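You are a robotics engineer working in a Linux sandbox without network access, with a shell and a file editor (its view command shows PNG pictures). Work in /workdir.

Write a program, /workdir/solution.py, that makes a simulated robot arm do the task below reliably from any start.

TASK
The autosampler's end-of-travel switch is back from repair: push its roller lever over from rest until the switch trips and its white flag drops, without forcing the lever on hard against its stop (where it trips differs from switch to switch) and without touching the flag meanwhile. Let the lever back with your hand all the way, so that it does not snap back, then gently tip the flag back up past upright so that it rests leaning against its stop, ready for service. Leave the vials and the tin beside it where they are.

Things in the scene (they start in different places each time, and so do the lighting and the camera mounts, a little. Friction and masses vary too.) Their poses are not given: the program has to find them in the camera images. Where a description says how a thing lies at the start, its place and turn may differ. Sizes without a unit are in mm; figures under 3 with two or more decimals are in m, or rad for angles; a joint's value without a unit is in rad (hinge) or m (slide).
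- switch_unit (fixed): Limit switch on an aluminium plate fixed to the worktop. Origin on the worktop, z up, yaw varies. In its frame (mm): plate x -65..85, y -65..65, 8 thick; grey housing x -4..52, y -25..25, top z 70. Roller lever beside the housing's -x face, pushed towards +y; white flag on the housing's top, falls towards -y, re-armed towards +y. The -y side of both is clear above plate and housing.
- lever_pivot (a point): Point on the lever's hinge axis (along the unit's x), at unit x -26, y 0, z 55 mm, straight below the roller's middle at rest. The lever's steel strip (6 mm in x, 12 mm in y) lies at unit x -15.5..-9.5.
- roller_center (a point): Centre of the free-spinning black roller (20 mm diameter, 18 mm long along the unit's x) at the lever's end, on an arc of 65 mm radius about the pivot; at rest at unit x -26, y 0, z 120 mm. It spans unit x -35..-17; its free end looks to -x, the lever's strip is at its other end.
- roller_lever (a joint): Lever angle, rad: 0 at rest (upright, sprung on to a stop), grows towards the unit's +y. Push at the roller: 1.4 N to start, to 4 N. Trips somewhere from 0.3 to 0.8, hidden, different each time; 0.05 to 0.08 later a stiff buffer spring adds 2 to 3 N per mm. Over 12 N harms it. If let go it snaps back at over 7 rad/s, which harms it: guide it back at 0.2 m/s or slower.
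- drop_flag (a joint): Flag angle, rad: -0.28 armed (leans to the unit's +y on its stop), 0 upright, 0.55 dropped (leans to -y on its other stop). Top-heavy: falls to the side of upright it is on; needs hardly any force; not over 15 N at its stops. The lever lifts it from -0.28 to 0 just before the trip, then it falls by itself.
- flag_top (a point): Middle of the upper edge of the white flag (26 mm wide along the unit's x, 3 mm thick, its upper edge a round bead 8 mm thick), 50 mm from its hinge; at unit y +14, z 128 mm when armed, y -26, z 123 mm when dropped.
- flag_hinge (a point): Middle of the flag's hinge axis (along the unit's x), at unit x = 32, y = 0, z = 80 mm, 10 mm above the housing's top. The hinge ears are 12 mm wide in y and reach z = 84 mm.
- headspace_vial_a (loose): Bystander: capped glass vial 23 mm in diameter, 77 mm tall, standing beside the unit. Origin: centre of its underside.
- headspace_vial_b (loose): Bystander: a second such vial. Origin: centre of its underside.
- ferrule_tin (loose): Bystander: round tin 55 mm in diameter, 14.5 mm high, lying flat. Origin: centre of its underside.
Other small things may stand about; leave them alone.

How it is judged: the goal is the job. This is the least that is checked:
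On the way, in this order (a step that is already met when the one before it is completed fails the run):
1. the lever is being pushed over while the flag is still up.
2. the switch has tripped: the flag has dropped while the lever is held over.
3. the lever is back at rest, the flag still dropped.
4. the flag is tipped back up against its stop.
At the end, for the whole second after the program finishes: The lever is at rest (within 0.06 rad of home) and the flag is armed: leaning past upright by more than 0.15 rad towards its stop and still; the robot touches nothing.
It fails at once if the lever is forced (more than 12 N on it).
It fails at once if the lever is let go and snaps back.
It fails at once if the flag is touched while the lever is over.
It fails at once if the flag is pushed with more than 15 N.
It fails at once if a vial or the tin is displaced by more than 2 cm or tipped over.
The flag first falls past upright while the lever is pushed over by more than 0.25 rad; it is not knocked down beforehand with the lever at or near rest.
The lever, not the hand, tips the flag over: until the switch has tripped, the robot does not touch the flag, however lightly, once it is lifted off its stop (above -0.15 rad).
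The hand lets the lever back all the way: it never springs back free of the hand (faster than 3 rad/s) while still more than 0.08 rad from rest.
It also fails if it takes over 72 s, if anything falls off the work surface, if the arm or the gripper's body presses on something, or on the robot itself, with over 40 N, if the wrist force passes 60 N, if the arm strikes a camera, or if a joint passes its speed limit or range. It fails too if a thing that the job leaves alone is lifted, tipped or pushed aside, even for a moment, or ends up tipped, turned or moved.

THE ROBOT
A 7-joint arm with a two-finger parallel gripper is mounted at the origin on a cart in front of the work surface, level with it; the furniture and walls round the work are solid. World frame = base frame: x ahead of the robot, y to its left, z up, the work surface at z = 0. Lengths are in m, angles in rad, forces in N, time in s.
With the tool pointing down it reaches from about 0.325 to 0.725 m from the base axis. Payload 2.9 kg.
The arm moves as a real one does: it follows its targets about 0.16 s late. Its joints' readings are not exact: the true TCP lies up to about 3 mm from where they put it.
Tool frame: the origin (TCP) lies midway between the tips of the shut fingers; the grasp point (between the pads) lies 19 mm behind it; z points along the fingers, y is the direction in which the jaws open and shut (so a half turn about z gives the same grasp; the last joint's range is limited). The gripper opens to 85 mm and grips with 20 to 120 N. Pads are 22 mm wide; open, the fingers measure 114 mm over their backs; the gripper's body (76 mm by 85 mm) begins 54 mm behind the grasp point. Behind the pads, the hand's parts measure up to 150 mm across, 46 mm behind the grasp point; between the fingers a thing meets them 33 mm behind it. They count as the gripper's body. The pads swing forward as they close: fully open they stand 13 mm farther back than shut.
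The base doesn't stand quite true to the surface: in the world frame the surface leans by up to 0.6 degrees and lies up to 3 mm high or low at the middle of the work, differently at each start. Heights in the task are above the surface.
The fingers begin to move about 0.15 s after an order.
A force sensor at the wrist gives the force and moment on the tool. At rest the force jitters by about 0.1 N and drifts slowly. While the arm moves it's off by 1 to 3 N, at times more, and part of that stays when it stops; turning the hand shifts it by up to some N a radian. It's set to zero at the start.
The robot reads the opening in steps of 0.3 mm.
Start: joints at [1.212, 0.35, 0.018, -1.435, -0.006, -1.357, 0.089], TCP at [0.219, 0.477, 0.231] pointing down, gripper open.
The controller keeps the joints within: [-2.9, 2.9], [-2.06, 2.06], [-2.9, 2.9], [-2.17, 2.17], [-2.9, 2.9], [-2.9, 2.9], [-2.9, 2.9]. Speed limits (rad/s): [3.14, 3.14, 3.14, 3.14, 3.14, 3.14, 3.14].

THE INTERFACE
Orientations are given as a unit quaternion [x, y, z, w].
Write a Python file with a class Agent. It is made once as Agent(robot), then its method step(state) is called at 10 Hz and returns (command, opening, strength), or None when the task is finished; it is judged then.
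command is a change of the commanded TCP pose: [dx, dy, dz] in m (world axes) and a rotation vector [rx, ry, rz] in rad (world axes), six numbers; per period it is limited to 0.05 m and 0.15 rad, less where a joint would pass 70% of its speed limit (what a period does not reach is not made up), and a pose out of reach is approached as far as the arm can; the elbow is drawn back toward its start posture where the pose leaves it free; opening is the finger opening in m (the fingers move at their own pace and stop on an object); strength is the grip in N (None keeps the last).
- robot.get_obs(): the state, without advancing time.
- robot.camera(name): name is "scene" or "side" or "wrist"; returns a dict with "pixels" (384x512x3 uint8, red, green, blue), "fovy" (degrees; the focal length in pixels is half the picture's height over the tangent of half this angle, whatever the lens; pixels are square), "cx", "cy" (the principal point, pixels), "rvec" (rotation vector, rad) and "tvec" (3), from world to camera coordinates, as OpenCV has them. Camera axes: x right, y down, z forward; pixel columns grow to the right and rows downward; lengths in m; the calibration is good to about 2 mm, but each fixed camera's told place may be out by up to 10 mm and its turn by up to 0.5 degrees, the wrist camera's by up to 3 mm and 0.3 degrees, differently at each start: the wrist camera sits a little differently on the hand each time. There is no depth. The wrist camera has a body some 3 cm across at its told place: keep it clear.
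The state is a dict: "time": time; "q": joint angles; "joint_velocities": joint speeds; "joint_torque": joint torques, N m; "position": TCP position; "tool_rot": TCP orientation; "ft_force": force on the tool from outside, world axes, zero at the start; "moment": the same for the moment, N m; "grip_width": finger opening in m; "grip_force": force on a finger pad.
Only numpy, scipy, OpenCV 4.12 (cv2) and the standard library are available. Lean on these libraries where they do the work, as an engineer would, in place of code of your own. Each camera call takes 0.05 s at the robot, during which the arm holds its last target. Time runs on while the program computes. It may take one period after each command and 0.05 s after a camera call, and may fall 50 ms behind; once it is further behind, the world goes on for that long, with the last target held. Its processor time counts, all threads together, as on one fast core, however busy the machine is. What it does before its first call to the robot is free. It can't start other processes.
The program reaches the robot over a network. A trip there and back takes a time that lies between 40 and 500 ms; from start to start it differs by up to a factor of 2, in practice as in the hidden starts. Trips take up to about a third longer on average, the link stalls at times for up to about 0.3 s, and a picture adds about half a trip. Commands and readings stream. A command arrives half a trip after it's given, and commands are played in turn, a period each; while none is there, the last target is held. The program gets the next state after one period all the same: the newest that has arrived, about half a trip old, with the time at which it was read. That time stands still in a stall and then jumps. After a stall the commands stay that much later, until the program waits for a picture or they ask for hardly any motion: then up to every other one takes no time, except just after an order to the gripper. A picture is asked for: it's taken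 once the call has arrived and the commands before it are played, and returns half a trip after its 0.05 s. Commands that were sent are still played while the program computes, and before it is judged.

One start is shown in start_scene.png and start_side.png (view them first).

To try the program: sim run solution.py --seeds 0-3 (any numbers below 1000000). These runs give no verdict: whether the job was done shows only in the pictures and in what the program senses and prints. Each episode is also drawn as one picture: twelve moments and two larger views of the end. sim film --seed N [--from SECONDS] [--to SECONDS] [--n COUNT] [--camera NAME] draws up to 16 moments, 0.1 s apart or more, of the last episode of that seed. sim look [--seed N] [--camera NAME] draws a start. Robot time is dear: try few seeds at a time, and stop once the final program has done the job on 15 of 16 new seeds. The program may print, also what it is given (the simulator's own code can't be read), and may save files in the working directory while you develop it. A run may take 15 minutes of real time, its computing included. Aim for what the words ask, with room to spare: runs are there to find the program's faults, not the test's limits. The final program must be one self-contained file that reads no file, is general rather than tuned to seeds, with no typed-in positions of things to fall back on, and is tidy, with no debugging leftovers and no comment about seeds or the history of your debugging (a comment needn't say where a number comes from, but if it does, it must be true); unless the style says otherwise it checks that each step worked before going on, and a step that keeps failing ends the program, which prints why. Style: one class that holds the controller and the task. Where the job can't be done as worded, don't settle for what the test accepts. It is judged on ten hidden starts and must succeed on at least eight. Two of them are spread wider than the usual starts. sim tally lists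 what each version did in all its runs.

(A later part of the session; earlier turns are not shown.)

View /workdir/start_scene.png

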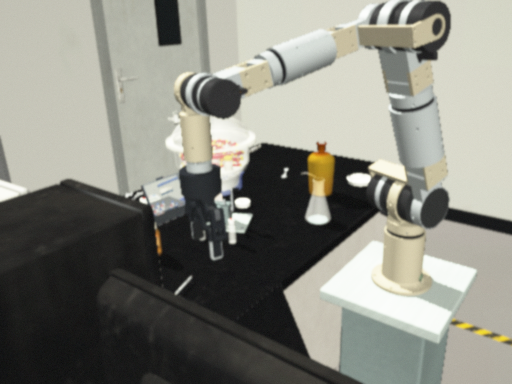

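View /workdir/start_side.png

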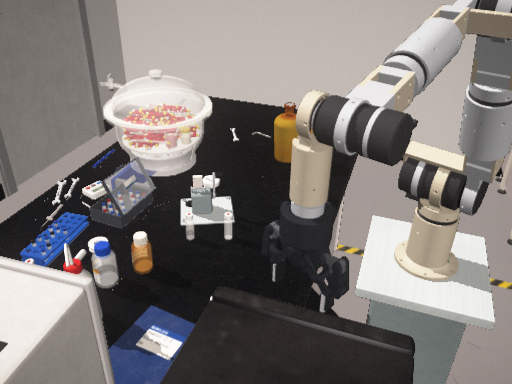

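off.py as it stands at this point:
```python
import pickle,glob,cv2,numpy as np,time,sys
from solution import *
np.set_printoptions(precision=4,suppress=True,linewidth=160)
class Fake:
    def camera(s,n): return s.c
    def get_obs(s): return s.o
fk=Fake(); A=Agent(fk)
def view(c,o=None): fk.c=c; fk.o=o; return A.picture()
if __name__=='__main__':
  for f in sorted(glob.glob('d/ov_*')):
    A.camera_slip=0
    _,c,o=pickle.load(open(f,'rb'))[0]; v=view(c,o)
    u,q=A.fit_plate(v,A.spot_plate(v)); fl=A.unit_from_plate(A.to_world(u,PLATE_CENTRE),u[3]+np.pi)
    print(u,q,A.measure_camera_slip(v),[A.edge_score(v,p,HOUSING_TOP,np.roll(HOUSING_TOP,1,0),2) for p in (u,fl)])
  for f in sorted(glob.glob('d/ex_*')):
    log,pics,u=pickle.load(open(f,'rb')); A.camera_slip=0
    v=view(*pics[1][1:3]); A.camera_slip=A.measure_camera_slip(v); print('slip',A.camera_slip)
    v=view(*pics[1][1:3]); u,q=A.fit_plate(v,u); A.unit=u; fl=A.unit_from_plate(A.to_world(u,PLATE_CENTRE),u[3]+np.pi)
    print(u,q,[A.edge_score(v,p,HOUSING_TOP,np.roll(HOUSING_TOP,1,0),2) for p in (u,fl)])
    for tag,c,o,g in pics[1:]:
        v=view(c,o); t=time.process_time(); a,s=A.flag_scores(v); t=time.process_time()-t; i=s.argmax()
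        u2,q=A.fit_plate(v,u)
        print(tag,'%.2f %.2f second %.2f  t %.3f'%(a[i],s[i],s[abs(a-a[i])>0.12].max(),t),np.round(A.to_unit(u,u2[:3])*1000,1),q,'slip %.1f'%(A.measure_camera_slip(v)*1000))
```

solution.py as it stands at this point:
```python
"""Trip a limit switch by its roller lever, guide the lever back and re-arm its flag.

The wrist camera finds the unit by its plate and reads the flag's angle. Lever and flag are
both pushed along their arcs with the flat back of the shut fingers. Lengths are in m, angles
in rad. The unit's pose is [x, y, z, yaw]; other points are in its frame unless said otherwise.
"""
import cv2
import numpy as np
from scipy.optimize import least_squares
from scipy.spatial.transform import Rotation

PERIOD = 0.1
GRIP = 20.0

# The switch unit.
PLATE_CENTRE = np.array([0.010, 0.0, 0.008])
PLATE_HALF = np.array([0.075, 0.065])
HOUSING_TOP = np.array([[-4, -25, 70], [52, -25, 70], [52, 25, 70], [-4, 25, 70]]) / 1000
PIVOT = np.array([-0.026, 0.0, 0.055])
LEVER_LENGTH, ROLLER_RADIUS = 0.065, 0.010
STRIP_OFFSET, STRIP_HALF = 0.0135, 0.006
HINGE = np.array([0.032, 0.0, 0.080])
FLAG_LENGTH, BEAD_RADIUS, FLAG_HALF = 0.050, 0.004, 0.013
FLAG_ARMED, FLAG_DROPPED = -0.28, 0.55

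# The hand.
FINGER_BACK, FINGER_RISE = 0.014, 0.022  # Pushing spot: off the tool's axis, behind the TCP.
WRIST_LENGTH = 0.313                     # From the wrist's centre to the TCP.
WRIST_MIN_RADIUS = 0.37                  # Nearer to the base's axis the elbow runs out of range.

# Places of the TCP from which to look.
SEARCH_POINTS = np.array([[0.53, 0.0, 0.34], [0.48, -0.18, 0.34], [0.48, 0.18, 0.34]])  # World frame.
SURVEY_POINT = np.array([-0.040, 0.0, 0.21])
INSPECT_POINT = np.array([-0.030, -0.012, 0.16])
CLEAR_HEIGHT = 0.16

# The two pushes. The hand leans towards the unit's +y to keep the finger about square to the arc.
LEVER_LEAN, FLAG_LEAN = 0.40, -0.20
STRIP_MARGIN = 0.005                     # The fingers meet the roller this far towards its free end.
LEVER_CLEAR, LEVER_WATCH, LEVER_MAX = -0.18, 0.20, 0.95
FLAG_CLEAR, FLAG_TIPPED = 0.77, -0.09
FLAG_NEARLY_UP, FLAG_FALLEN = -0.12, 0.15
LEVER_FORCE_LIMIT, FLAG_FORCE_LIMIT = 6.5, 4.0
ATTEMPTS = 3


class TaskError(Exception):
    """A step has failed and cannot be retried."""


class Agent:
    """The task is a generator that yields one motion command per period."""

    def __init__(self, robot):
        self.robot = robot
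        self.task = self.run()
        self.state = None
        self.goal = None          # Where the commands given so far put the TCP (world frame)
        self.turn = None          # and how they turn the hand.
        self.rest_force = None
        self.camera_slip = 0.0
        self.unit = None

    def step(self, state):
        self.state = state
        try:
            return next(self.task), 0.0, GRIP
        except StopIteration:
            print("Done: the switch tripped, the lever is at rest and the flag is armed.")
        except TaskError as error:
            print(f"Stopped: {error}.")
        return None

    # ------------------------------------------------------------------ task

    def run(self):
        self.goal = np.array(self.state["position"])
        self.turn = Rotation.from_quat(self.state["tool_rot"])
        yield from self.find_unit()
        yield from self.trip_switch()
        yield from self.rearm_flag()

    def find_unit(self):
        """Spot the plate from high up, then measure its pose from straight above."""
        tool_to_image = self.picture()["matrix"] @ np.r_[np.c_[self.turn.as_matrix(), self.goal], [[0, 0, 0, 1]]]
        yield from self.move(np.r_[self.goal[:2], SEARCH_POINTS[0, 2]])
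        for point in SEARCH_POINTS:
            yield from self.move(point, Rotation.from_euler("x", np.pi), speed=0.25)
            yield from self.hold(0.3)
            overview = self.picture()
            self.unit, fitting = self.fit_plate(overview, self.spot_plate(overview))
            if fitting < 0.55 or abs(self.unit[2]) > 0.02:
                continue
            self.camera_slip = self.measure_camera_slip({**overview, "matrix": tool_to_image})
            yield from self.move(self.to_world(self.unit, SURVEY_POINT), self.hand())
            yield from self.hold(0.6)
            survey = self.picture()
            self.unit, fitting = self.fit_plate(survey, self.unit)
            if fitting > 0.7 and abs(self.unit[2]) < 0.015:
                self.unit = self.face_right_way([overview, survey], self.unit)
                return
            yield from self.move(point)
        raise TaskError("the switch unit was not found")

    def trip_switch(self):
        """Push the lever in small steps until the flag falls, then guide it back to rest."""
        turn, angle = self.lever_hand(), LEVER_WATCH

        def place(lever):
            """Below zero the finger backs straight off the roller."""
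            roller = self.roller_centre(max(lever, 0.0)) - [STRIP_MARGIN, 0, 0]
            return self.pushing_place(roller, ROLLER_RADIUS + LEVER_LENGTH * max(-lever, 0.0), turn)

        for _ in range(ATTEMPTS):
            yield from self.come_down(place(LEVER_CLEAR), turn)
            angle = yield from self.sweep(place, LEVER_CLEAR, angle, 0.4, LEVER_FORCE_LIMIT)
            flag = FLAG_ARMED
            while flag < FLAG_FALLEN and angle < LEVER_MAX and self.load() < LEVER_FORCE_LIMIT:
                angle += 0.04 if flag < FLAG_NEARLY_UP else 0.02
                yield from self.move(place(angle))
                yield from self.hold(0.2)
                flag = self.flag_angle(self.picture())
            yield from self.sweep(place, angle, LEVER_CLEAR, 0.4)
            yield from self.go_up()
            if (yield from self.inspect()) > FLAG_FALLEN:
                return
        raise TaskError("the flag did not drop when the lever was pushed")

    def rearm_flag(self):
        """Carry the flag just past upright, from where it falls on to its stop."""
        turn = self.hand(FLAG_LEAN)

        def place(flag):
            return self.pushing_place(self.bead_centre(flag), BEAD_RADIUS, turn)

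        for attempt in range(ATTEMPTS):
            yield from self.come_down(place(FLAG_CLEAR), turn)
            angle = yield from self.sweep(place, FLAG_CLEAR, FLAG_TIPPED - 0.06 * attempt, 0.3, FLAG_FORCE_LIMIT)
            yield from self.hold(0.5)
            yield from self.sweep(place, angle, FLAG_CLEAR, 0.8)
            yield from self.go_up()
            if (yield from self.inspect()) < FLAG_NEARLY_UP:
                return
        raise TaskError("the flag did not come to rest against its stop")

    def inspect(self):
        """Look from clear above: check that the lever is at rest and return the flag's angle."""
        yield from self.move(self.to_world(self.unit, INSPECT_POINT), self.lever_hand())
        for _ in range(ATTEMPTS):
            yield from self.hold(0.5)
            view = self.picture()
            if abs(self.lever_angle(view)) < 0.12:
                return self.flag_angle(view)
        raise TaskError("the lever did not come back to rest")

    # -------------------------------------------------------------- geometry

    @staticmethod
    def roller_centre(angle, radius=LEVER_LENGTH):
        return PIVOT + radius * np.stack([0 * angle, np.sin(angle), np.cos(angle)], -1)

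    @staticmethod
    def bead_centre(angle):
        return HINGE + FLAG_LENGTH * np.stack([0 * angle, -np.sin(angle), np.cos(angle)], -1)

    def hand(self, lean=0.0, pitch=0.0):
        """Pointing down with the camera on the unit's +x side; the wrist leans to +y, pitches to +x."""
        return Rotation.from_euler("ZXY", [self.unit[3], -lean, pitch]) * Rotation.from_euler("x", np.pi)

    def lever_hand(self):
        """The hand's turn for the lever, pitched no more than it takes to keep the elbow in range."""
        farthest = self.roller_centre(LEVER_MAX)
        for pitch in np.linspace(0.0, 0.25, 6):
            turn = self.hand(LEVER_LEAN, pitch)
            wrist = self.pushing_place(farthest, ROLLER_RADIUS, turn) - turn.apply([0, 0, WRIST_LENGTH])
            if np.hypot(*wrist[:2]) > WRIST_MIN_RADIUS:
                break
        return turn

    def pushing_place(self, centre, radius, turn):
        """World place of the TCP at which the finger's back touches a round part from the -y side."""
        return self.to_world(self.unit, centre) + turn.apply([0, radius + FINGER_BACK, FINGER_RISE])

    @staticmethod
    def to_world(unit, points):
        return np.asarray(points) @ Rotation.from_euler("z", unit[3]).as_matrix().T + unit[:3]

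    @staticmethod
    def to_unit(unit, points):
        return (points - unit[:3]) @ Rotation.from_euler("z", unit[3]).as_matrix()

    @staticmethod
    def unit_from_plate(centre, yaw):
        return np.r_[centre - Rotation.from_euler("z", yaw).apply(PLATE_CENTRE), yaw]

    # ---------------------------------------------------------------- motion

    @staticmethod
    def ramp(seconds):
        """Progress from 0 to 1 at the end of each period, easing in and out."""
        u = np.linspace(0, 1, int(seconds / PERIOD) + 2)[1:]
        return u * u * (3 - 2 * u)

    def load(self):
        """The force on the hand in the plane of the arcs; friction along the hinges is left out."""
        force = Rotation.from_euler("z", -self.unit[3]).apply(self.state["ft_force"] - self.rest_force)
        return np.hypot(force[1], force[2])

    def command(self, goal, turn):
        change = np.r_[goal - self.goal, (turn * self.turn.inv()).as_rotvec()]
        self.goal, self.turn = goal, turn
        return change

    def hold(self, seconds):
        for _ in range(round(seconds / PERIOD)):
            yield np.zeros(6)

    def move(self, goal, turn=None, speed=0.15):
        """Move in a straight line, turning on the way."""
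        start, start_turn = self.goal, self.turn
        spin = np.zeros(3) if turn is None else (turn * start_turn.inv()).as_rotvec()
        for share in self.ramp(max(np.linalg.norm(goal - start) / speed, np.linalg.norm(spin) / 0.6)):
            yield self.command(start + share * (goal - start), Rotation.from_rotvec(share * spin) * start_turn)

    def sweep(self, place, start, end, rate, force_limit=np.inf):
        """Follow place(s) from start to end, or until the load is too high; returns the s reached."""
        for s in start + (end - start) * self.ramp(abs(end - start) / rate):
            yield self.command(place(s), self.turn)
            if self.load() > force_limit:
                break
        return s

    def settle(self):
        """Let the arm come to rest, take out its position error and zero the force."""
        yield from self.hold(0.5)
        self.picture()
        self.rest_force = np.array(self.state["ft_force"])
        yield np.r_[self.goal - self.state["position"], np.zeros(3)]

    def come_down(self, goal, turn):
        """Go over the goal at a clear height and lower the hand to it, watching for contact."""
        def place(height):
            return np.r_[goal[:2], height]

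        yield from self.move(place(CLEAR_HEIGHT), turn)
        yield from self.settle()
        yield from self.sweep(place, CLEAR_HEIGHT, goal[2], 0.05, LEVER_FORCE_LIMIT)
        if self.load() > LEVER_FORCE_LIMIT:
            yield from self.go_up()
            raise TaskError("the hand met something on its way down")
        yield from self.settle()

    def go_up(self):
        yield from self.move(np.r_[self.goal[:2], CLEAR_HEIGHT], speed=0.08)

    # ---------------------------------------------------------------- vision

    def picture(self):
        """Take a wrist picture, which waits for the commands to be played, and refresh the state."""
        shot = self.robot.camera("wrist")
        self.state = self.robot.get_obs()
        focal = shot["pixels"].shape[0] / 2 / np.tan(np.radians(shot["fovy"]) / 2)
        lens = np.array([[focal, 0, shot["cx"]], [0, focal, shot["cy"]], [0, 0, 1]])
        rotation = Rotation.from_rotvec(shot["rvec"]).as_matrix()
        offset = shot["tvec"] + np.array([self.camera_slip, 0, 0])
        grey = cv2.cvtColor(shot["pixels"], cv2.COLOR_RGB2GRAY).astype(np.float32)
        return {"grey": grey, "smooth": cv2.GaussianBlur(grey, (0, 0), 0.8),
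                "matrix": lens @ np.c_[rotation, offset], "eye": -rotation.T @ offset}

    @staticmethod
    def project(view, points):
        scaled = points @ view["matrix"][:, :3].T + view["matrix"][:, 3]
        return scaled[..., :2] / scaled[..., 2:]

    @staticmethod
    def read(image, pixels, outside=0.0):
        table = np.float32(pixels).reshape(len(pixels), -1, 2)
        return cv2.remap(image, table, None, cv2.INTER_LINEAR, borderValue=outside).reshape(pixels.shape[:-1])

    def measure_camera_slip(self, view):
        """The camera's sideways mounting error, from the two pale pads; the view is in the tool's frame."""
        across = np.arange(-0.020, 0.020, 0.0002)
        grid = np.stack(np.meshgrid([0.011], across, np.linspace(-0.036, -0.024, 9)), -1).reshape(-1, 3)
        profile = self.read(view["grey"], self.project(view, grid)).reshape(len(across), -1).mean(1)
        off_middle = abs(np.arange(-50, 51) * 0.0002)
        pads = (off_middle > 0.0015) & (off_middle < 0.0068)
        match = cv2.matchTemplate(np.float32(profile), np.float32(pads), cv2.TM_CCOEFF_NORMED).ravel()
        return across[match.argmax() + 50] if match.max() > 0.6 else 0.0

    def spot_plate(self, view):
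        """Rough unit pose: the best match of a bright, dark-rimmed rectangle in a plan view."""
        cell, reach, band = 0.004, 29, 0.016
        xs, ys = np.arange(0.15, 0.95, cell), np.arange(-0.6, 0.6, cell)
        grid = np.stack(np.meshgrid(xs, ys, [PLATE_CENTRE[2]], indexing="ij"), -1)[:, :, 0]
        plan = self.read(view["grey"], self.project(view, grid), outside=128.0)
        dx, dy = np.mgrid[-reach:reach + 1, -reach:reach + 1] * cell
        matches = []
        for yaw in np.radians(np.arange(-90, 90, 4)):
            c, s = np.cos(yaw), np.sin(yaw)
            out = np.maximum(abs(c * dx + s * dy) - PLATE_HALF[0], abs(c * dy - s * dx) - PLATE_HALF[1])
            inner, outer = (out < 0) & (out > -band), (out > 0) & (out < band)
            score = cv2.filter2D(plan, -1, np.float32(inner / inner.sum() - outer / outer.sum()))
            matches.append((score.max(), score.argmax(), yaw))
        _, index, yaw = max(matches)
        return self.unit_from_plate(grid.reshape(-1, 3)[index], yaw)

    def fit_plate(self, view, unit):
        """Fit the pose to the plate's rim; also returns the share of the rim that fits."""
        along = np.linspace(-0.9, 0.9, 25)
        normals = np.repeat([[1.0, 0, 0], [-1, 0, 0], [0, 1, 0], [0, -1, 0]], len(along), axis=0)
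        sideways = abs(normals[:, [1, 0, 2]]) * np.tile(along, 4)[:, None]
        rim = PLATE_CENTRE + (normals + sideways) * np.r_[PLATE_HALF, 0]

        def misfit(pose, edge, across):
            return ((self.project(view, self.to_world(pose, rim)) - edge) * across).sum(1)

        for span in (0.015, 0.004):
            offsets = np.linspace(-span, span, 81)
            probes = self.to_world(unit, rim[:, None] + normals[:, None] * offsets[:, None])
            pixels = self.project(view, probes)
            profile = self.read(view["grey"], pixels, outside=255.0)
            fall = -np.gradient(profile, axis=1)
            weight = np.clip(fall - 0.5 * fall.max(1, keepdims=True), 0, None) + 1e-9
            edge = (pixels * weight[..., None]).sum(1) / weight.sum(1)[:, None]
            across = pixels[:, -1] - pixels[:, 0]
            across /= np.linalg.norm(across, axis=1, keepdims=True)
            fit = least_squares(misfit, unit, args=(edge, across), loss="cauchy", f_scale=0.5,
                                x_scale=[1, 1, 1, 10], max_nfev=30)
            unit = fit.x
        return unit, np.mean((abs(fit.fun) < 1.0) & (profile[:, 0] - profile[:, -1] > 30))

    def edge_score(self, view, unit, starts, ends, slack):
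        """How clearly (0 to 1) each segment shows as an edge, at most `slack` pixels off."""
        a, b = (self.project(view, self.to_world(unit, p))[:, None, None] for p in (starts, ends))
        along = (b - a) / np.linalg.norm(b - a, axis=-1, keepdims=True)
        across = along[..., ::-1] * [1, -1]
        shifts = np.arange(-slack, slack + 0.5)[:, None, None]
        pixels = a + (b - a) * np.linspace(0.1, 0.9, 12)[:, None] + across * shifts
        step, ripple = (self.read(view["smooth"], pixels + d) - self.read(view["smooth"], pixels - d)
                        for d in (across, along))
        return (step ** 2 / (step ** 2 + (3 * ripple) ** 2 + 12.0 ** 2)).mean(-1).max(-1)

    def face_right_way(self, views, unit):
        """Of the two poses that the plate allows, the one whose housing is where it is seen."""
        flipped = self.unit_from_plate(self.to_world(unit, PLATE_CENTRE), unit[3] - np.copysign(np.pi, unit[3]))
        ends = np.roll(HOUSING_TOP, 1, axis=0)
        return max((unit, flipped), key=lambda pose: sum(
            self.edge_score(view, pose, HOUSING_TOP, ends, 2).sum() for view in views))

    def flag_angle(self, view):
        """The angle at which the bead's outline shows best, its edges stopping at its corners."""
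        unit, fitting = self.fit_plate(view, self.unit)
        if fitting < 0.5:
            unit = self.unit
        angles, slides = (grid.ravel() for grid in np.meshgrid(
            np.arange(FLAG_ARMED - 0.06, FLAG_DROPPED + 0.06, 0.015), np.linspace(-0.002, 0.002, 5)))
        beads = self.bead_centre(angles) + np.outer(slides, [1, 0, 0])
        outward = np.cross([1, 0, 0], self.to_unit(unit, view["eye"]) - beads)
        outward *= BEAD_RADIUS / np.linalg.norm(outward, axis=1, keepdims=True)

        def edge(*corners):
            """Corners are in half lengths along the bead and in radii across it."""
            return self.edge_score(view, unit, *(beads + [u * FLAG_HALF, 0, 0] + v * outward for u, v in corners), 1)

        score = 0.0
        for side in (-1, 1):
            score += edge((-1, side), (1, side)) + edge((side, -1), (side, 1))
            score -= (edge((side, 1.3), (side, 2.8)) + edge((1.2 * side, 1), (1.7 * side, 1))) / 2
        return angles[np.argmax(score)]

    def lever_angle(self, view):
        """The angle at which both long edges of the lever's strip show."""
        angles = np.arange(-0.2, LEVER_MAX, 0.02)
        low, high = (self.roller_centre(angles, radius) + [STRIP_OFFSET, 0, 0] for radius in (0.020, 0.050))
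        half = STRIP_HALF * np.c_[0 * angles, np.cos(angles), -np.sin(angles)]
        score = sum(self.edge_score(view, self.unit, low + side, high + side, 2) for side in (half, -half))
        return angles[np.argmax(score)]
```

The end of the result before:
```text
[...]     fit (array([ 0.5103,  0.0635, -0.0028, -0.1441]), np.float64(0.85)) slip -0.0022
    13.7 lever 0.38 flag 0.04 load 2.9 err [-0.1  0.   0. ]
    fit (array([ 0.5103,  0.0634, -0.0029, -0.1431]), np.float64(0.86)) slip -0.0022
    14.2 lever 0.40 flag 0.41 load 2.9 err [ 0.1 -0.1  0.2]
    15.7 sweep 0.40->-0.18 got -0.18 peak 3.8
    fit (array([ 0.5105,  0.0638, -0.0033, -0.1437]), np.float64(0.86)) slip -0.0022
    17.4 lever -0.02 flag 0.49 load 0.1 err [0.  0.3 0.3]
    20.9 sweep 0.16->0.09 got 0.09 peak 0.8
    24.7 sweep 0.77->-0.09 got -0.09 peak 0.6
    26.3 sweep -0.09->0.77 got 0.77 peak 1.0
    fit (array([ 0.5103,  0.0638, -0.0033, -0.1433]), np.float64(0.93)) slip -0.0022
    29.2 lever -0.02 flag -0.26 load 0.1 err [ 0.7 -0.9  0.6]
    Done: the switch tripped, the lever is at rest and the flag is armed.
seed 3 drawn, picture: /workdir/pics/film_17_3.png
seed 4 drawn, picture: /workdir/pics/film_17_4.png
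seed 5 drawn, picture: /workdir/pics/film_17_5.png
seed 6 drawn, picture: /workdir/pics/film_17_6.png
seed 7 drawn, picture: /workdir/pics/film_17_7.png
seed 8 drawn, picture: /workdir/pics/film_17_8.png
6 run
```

```bash
cd /workdir; cat > v5.py <<'E'
from off import *
np.set_printoptions(precision=3,suppress=True,linewidth=170)
for f in sorted(glob.glob('d/run_*'))[4:]:
    log,pics,u,sl=pickle.load(open(f,'rb')); Q=np.array([s['q'] for s,g in log]); print(u,Q.min(0),Q.max(0))
    if u[1]<-0.25:
        for t,c,o in pics[2:]:
            if t!='fit':
                T=Rotation.from_quat(o['tool_rot']); w=o['position']-T.apply([0,0,.313])
                print(t,o['q'],np.hypot(*w[:2]).round(3),(T*Rotation.from_euler('x',np.pi).inv()).as_euler('ZXY'),A.to_unit(u,o['position']))
E
python3 v5.py
```

View /workdir/pics/film_17_3.png

```text
[ 0.544 -0.068  0.001 -0.413] [-0.315  0.173 -0.313 -1.597 -0.335 -1.65   0.002] [ 1.216  0.584  0.091 -1.09   0.192 -1.04   0.686]
[ 0.622 -0.003 -0.004 -0.075] [-0.209  0.175 -0.312 -1.441 -0.371 -1.652 -0.035] [ 1.216  0.733  0.185 -1.085  0.105 -1.172  0.475]
[ 0.459 -0.258 -0.005  0.226] [-0.618  0.172 -0.318 -2.002 -0.43  -1.649 -0.78 ] [ 1.208  0.681  0.138 -1.1    0.106 -0.622  0.105]
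f-0.25 l0.24 [-0.048  0.381 -0.29  -1.944 -0.4   -0.657 -0.248] 0.434 [ 0.239 -0.406  0.004] [-0.032 -0.015  0.107]
f-0.25 l0.28 [-0.041  0.38  -0.291 -1.949 -0.402 -0.654 -0.232] 0.432 [ 0.23  -0.406 -0.002] [-0.031 -0.013  0.107]
f-0.22 l0.32 [-0.034  0.378 -0.293 -1.953 -0.404 -0.653 -0.224] 0.431 [ 0.229 -0.406 -0.002] [-0.031 -0.01   0.106]
f-0.22 l0.36 [-0.028  0.378 -0.295 -1.958 -0.406 -0.651 -0.217] 0.429 [ 0.229 -0.406 -0.002] [-0.031 -0.008  0.105]
f-0.34 l0.40 [-0.021  0.377 -0.296 -1.963 -0.408 -0.649 -0.209] 0.428 [ 0.229 -0.406 -0.002] [-0.031 -0.005  0.104]
f-0.19 l0.44 [-0.015  0.377 -0.298 -1.968 -0.41  -0.647 -0.202] 0.427 [ 0.229 -0.406 -0.002] [-0.031 -0.003  0.103]
f-0.16 l0.46 [-0.008  0.377 -0.3   -1.973 -0.412 -0.644 -0.195] 0.426 [ 0.229 -0.406 -0.002] [-0.031 -0.001  0.102]
f-0.13 l0.50 [-0.002  0.377 -0.301 -1.977 -0.415 -0.642 -0.187] 0.424 [ 0.229 -0.406 -0.002] [-0.031  0.001  0.101]
f-0.10 l0.52 [ 0.005  0.377 -0.303 -1.982 -0.417 -0.639 -0.18 ] 0.423 [ 0.229 -0.407 -0.003] [-0.031  0.004  0.099]
f-0.08 l0.54 [ 0.008  0.377 -0.305 -1.985 -0.418 -0.637 -0.177] 0.422 [ 0.228 -0.407 -0.003] [-0.031  0.005  0.099]
f-0.05 l0.56 [ 0.011  0.377 -0.306 -1.987 -0.418 -0.636 -0.173] 0.422 [ 0.228 -0.407 -0.004] [-0.031  0.006  0.098]
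f-0.04 l0.56 [ 0.015  0.377 -0.308 -1.989 -0.419 -0.634 -0.17 ] 0.421 [ 0.227 -0.407 -0.004] [-0.031  0.007  0.098]
f-0.02 l0.58 [ 0.018  0.377 -0.309 -1.991 -0.419 -0.632 -0.166] 0.42 [ 0.226 -0.407 -0.005] [-0.031  0.008  0.097]
f-0.01 l0.60 [ 0.021  0.377 -0.311 -1.993 -0.421 -0.63  -0.163] 0.42 [ 0.226 -0.408 -0.006] [-0.031  0.008  0.097]
f0.01 l0.62 [ 0.025  0.377 -0.312 -1.996 -0.421 -0.628 -0.159] 0.419 [ 0.225 -0.408 -0.007] [-0.031  0.009  0.096]
f0.02 l0.62 [ 0.028  0.377 -0.314 -1.998 -0.422 -0.626 -0.156] 0.418 [ 0.225 -0.408 -0.008] [-0.031  0.01   0.096]
f0.05 l0.62 [ 0.031  0.377 -0.316 -2.    -0.422 -0.624 -0.153] 0.418 [ 0.224 -0.408 -0.009] [-0.031  0.011  0.096]
f0.43 l0.62 [ 0.034  0.377 -0.318 -2.002 -0.424 -0.622 -0.149] 0.417 [ 0.223 -0.409 -0.01 ] [-0.031  0.012  0.095]
f0.53 l-0.00 [-0.056  0.292 -0.261 -1.885 -0.386 -0.799 -0.282] 0.433 [ 0.23  -0.407 -0.003] [-0.029 -0.012  0.16 ]
f-0.25 l0.02 [-0.143  0.266 -0.159 -1.904 -0.431 -0.809 -0.246] 0.432 [ 0.226 -0.407 -0.005] [-0.03  -0.012  0.161]
[ 0.481  0.071 -0.004 -0.412] [ 0.007  0.173 -0.315 -1.796 -0.27  -1.65  -0.005] [ 1.21   0.57   0.048 -1.098  0.239 -0.9    0.963]
[ 0.511  0.064 -0.003 -0.143] [-0.057  0.171 -0.312 -1.708 -0.336 -1.649 -0.005] [ 1.212  0.528  0.065 -1.099  0.214 -1.012  0.704]
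[ 0.562  0.076 -0.    -0.017] [-0.066  0.173 -0.315 -1.574 -0.356 -1.646 -0.025] [ 1.208  0.613  0.126 -1.105  0.167 -1.114  0.584]
```

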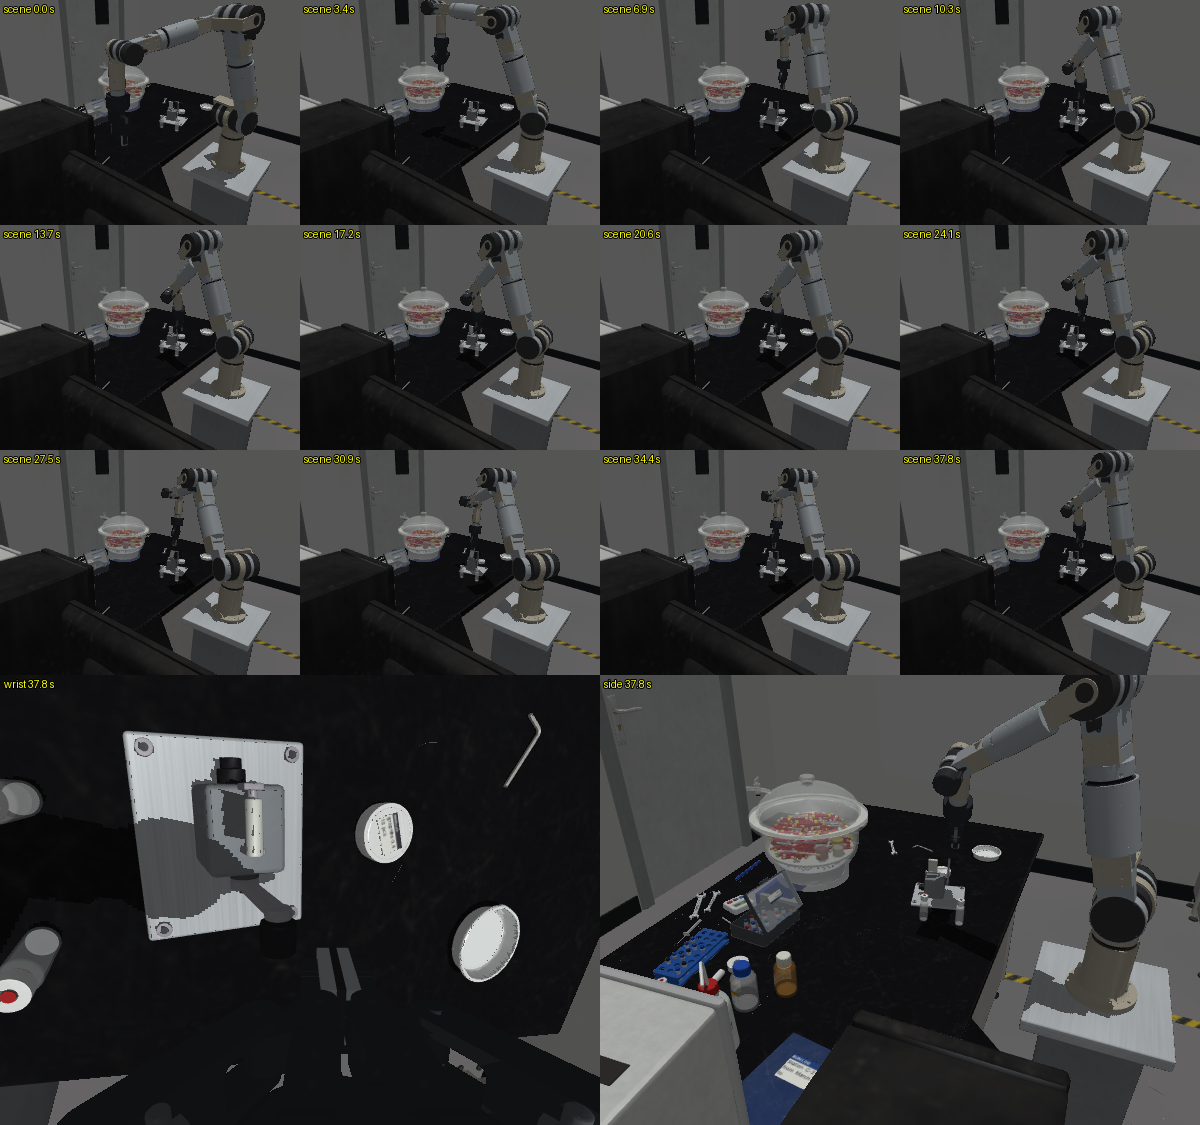

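```bash
cd /workdir; python3 - <<'E'
s=open('solution.py').read()
def rep(a,b):
    global s
    assert s.count(a)==1,a
    s=s.replace(a,b)
rep("WRIST_MIN_RADIUS = 0.37 ","WRIST_MIN_RADIUS = 0.39 ")
rep('''LEVER_CLEAR, LEVER_WATCH, LEVER_MAX = -0.18, 0.20, 0.95
FLAG_CLEAR, FLAG_TIPPED = 0.77, -0.09
FLAG_NEARLY_UP, FLAG_FALLEN = -0.12, 0.15
LEVER_FORCE_LIMIT, FLAG_FORCE_LIMIT = 6.5, 4.0
ATTEMPTS = 3
''','''LEVER_CLEAR, FLAG_CLEAR = -0.18, 0.77    # Angles at which the finger stands off the part.
LEVER_WATCH, LEVER_MAX = 0.20, 0.95      # Between these the flag is read after every step.
FLAG_TIPPED = -0.09                      # The finger carries the flag this far.
FLAG_LEANING, FLAG_FALLEN = -0.12, 0.15  # Readings beyond these are clearly off upright.
FORCE_LIMIT, FLAG_FORCE_LIMIT = 6.5, 4.0

ATTEMPTS = 3
LAST_RETRY_TIME = 56.0
''')
s=s.replace("LEVER_FORCE_LIMIT","FORCE_LIMIT").replace("FLAG_NEARLY_UP","FLAG_LEANING")
rep('''        yield from self.trip_switch()
        yield from self.rearm_flag()
''','''        print("Unit found at x {:.3f}, y {:.3f}, z {:.3f}, yaw {:.2f}.".format(*self.unit))
        yield from self.trip_switch()
        yield from self.rearm_flag()
''')
rep('''        tool_to_image = self.picture()["matrix"] @ np.r_[np.c_[self.turn.as_matrix(), self.goal], [[0, 0, 0, 1]]]
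''','''        tool_to_world = np.vstack([np.c_[self.turn.as_matrix(), self.goal], [0, 0, 0, 1]])
        tool_to_image = self.picture()["matrix"] @ tool_to_world
''')
rep('''            self.unit, fitting = self.fit_plate(survey, self.unit)
            if fitting > 0.7 and abs(self.unit[2]) < 0.015:
                self.unit = self.face_right_way([overview, survey], self.unit)
                return
            yield from self.move(point)
''','''            self.unit, fitting = self.fit_plate(survey, self.unit)
            if fitting < 0.7 or abs(self.unit[2]) > 0.015:
                yield from self.move(point)
                continue
            flipped = self.unit_from_plate(self.to_world(self.unit, PLATE_CENTRE), self.unit[3] + np.pi)
            if self.housing_score([overview, survey], flipped) > self.housing_score([overview, survey], self.unit):
                # Turn by way of the middle of the last joint's range.
                yield from self.move(self.goal, self.pointing_down(self.bearing(self.unit)))
                self.unit = flipped
            return
''')
rep('self.move(point, Rotation.from_euler("x", np.pi), speed=0.25)','self.move(point, self.pointing_down(0.0), speed=0.25)')
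rep('''    def hand(self, lean''','''    @staticmethod
    def bearing(point):
        return np.arctan2(point[1], point[0])

    @staticmethod
    def pointing_down(yaw, lean=0.0, pitch=0.0):
        """The hand's turn with the camera facing `yaw`; the wrist leans to the left and pitches ahead."""
        return Rotation.from_euler("ZXY", [yaw, -lean, pitch]) * Rotation.from_euler("x", np.pi)

    def hand(self, lean''')
a=s.index('    def hand(self, lean'); b=s.index('    def lever_hand'); s=s[:a]+s[b:]
rep("self.hand())","self.pointing_down(self.unit[3]))")
rep("self.hand(FLAG_LEAN)","self.pointing_down(self.unit[3], FLAG_LEAN)")
rep("self.hand(LEVER_LEAN, pitch)","self.pointing_down(self.unit[3], LEVER_LEAN, pitch)")
rep("with the camera facing `yaw`; the wrist leans to the left and pitches ahead","with the camera on the `yaw` side; the wrist leans left and pitches ahead")
a=s.index('    def face_right_way'); b=s.index('    def flag_angle')
s=s[:a]+'''    def housing_score(self, views, unit):
        """How clearly the housing's top shows, which tells the plate's two ends apart."""
        ends = np.roll(HOUSING_TOP, 1, axis=0)
        return sum(self.edge_score(view, unit, HOUSING_TOP, ends, 2).sum() for view in views)

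'''+s[b:]
rep('''        return self.unit_from_plate(grid.reshape(-1, 3)[index], yaw)''','''        centre = grid.reshape(-1, 3)[index]
        half_turns = round((yaw - self.bearing(centre)) / np.pi)
        return self.unit_from_plate(centre, yaw - half_turns * np.pi)''')
rep('''Rough unit pose: the best match of a bright, dark-rimmed rectangle in a plan view.''','''Rough pose, taken to face away from the base: the best bright rectangle in a plan view.''')
rep('''            yield from self.sweep(place, angle, LEVER_CLEAR, 0.4)
            yield from self.go_up()
            if (yield from self.inspect()) > FLAG_FALLEN:
                return
''','''            print(f"Lever pushed to {angle:.2f} rad with {self.load():.1f} N; the flag reads {flag:.2f} rad.")
            yield from self.sweep(place, angle, LEVER_CLEAR, 0.4)
            yield from self.go_up()
            if (yield from self.inspect()) > FLAG_FALLEN:
                return
            if self.state["time"] > LAST_RETRY_TIME:
                break
''')
rep('''< FLAG_LEANING:
                return
''','''< FLAG_LEANING:
                return
            if self.state["time"] > LAST_RETRY_TIME:
                break
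''')
rep('''            if abs(self.lever_angle(view)) < 0.12:
                return self.flag_angle(view)
''','''            lever, flag = self.lever_angle(view), self.flag_angle(view)
            print(f"Hand clear: the lever reads {lever:.2f} rad, the flag {flag:.2f} rad.")
            if abs(lever) < 0.12:
                return flag
''')
open('solution.py','w').write(s)
E
cat > dbg_tail.py <<'E'

import pickle,time
np.set_printoptions(precision=4,suppress=True,linewidth=160)
Base=Agent
WRIST_MIN_RADIUS=9
SEARCH_POINTS=np.array([[0.36,0.36,0.34],[0.48,0.18,0.34],[0.48,-0.18,0.34]])
class Agent(Base):
    def fit_plate(s,v,u):
        r=Base.fit_plate(s,v,u)
        if s.rest_force is None: print('fit',r)
        return r
    def flag_angle(s,v):
        a=Base.flag_angle(s,v)
        print('%.1f lever %.2f flag %.2f load %.1f q4 %.2f'%(s.state['time'],s.lever_angle(v),a,s.load(),s.state['q'][3]))
        return a if s.goal[2]>0.14 else min(a,0.0)
E
cat solution.py dbg_tail.py > dbg.py; sim run dbg.py --seeds 5,3
```

```text
seed 5: ran (38.29 s, 0.16 s of it while the program computed)
  peaks (forces smoothed over 0.04 s; joint_speed as a share of its limit): {'wrist_N': 6.95, 'joint_speed': 0.23}
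  printed:
    fit (array([ 0.4769,  0.0707, -0.0065, -0.4052]), np.float64(0.74))
    fit (array([ 0.4815,  0.0708, -0.0042, -0.4145]), np.float64(0.94))
    Unit found at x 0.481, y 0.071, z -0.004, yaw -0.41.
    11.7 lever 0.22 flag -0.23 load 2.6 q4 -1.49
    12.2 lever 0.28 flag -0.23 load 2.4 q4 -1.48
    12.8 lever 0.32 flag -0.19 load 2.7 q4 -1.48
    13.3 lever 0.36 flag -0.22 load 2.9 q4 -1.47
    13.8 lever 0.40 flag -0.20 load 3.0 q4 -1.47
    14.3 lever 0.44 flag -0.19 load 3.0 q4 -1.47
    14.8 lever 0.48 flag -0.16 load 3.4 q4 -1.46
    15.4 lever 0.50 flag -0.13 load 3.4 q4 -1.46
    16.0 lever 0.56 flag -0.08 load 3.5 q4 -1.46
    16.5 lever 0.58 flag -0.07 load 3.7 q4 -1.45
    17.0 lever 0.60 flag -0.04 load 3.9 q4 -1.45
    17.5 lever 0.62 flag -0.02 load 3.8 q4 -1.45
    18.0 lever 0.64 flag -0.01 load 3.7 q4 -1.45
    18.5 lever 0.66 flag 0.01 load 3.8 q4 -1.45
    19.1 lever 0.68 flag 0.07 load 4.1 q4 -1.45
    19.6 lever 0.70 flag 0.46 load 4.2 q4 -1.45
    20.1 lever 0.72 flag 0.46 load 5.5 q4 -1.44
    20.6 lever 0.72 flag 0.44 load 6.1 q4 -1.44
    21.1 lever 0.74 flag 0.46 load 6.8 q4 -1.44
    Lever pushed to 0.76 rad with 6.8 N; the flag reads 0.00 rad.
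    25.3 lever -0.02 flag 0.55 load 0.3 q4 -1.41
    Hand clear: the lever reads -0.02 rad, the flag 0.55 rad.
    36.9 lever -0.02 flag -0.23 load 0.2 q4 -1.42
    Hand clear: the lever reads -0.02 rad, the flag -0.23 rad.
    Done: the switch tripped, the lever is at rest and the flag is armed.
seed 3: ran (42.21 s, 0.46 s of it while the program computed)
  peaks (forces smoothed over 0.04 s; joint_speed as a share of its limit): {'wrist_N': 7.43, 'joint_speed': 0.26}
  printed:
    fit (array([ 0.1918, -0.0022,  0.0082,  1.5688]), np.float64(0.25))
    fit (array([ 0.4561, -0.2463,  0.0003,  0.2444]), np.float64(0.33))
    fit (array([ 0.4588, -0.255 , -0.0041,  0.229 ]), np.float64(0.96))
    fit (array([ 0.4588, -0.2579, -0.0049,  0.2267]), np.float64(0.93))
    Unit found at x 0.459, y -0.258, z -0.005, yaw 0.23.
    14.4 lever 0.24 flag -0.25 load 2.2 q4 -1.78
    15.0 lever 0.26 flag -0.25 load 2.3 q4 -1.79
    15.5 lever 0.32 flag -0.25 load 2.5 q4 -1.79
    16.0 lever 0.36 flag -0.22 load 2.9 q4 -1.80
    16.6 lever 0.38 flag -0.22 load 2.9 q4 -1.80
    17.1 lever 0.44 flag -0.20 load 2.9 q4 -1.81
    17.6 lever 0.46 flag -0.19 load 2.9 q4 -1.81
    18.1 lever 0.50 flag -0.14 load 3.3 q4 -1.81
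    18.6 lever 0.54 flag -0.13 load 3.4 q4 -1.82
    19.2 lever 0.58 flag -0.08 load 3.7 q4 -1.82
    19.7 lever 0.60 flag -0.05 load 3.8 q4 -1.83
    20.2 lever 0.62 flag -0.04 load 3.7 q4 -1.83
    20.7 lever 0.64 flag -0.02 load 3.8 q4 -1.83
    21.2 lever 0.66 flag 0.01 load 3.8 q4 -1.83
    21.8 lever 0.68 flag -0.01 load 4.1 q4 -1.83
    22.3 lever 0.68 flag 0.35 load 4.3 q4 -1.84
    22.8 lever 0.70 flag 0.38 load 5.2 q4 -1.84
    23.4 lever 0.72 flag 0.43 load 5.4 q4 -1.84
    23.9 lever 0.72 flag 0.41 load 5.5 q4 -1.84
    24.4 lever 0.72 flag 0.38 load 6.3 q4 -1.84
    24.9 lever 0.72 flag 0.38 load 6.8 q4 -1.85
    Lever pushed to 0.82 rad with 6.8 N; the flag reads 0.00 rad.
    29.2 lever 0.02 flag 0.53 load 0.3 q4 -1.71
    Hand clear: the lever reads 0.02 rad, the flag 0.53 rad.
    40.9 lever 0.02 flag -0.23 load 0.1 q4 -1.72
    Hand clear: the lever reads 0.02 rad, the flag -0.23 rad.
    Done: the switch tripped, the lever is at rest and the flag is armed.
seed 3 drawn, picture: /workdir/pics/film_19_3.png
seed 5 drawn, picture: /workdir/pics/film_19_5.png
2 run
```

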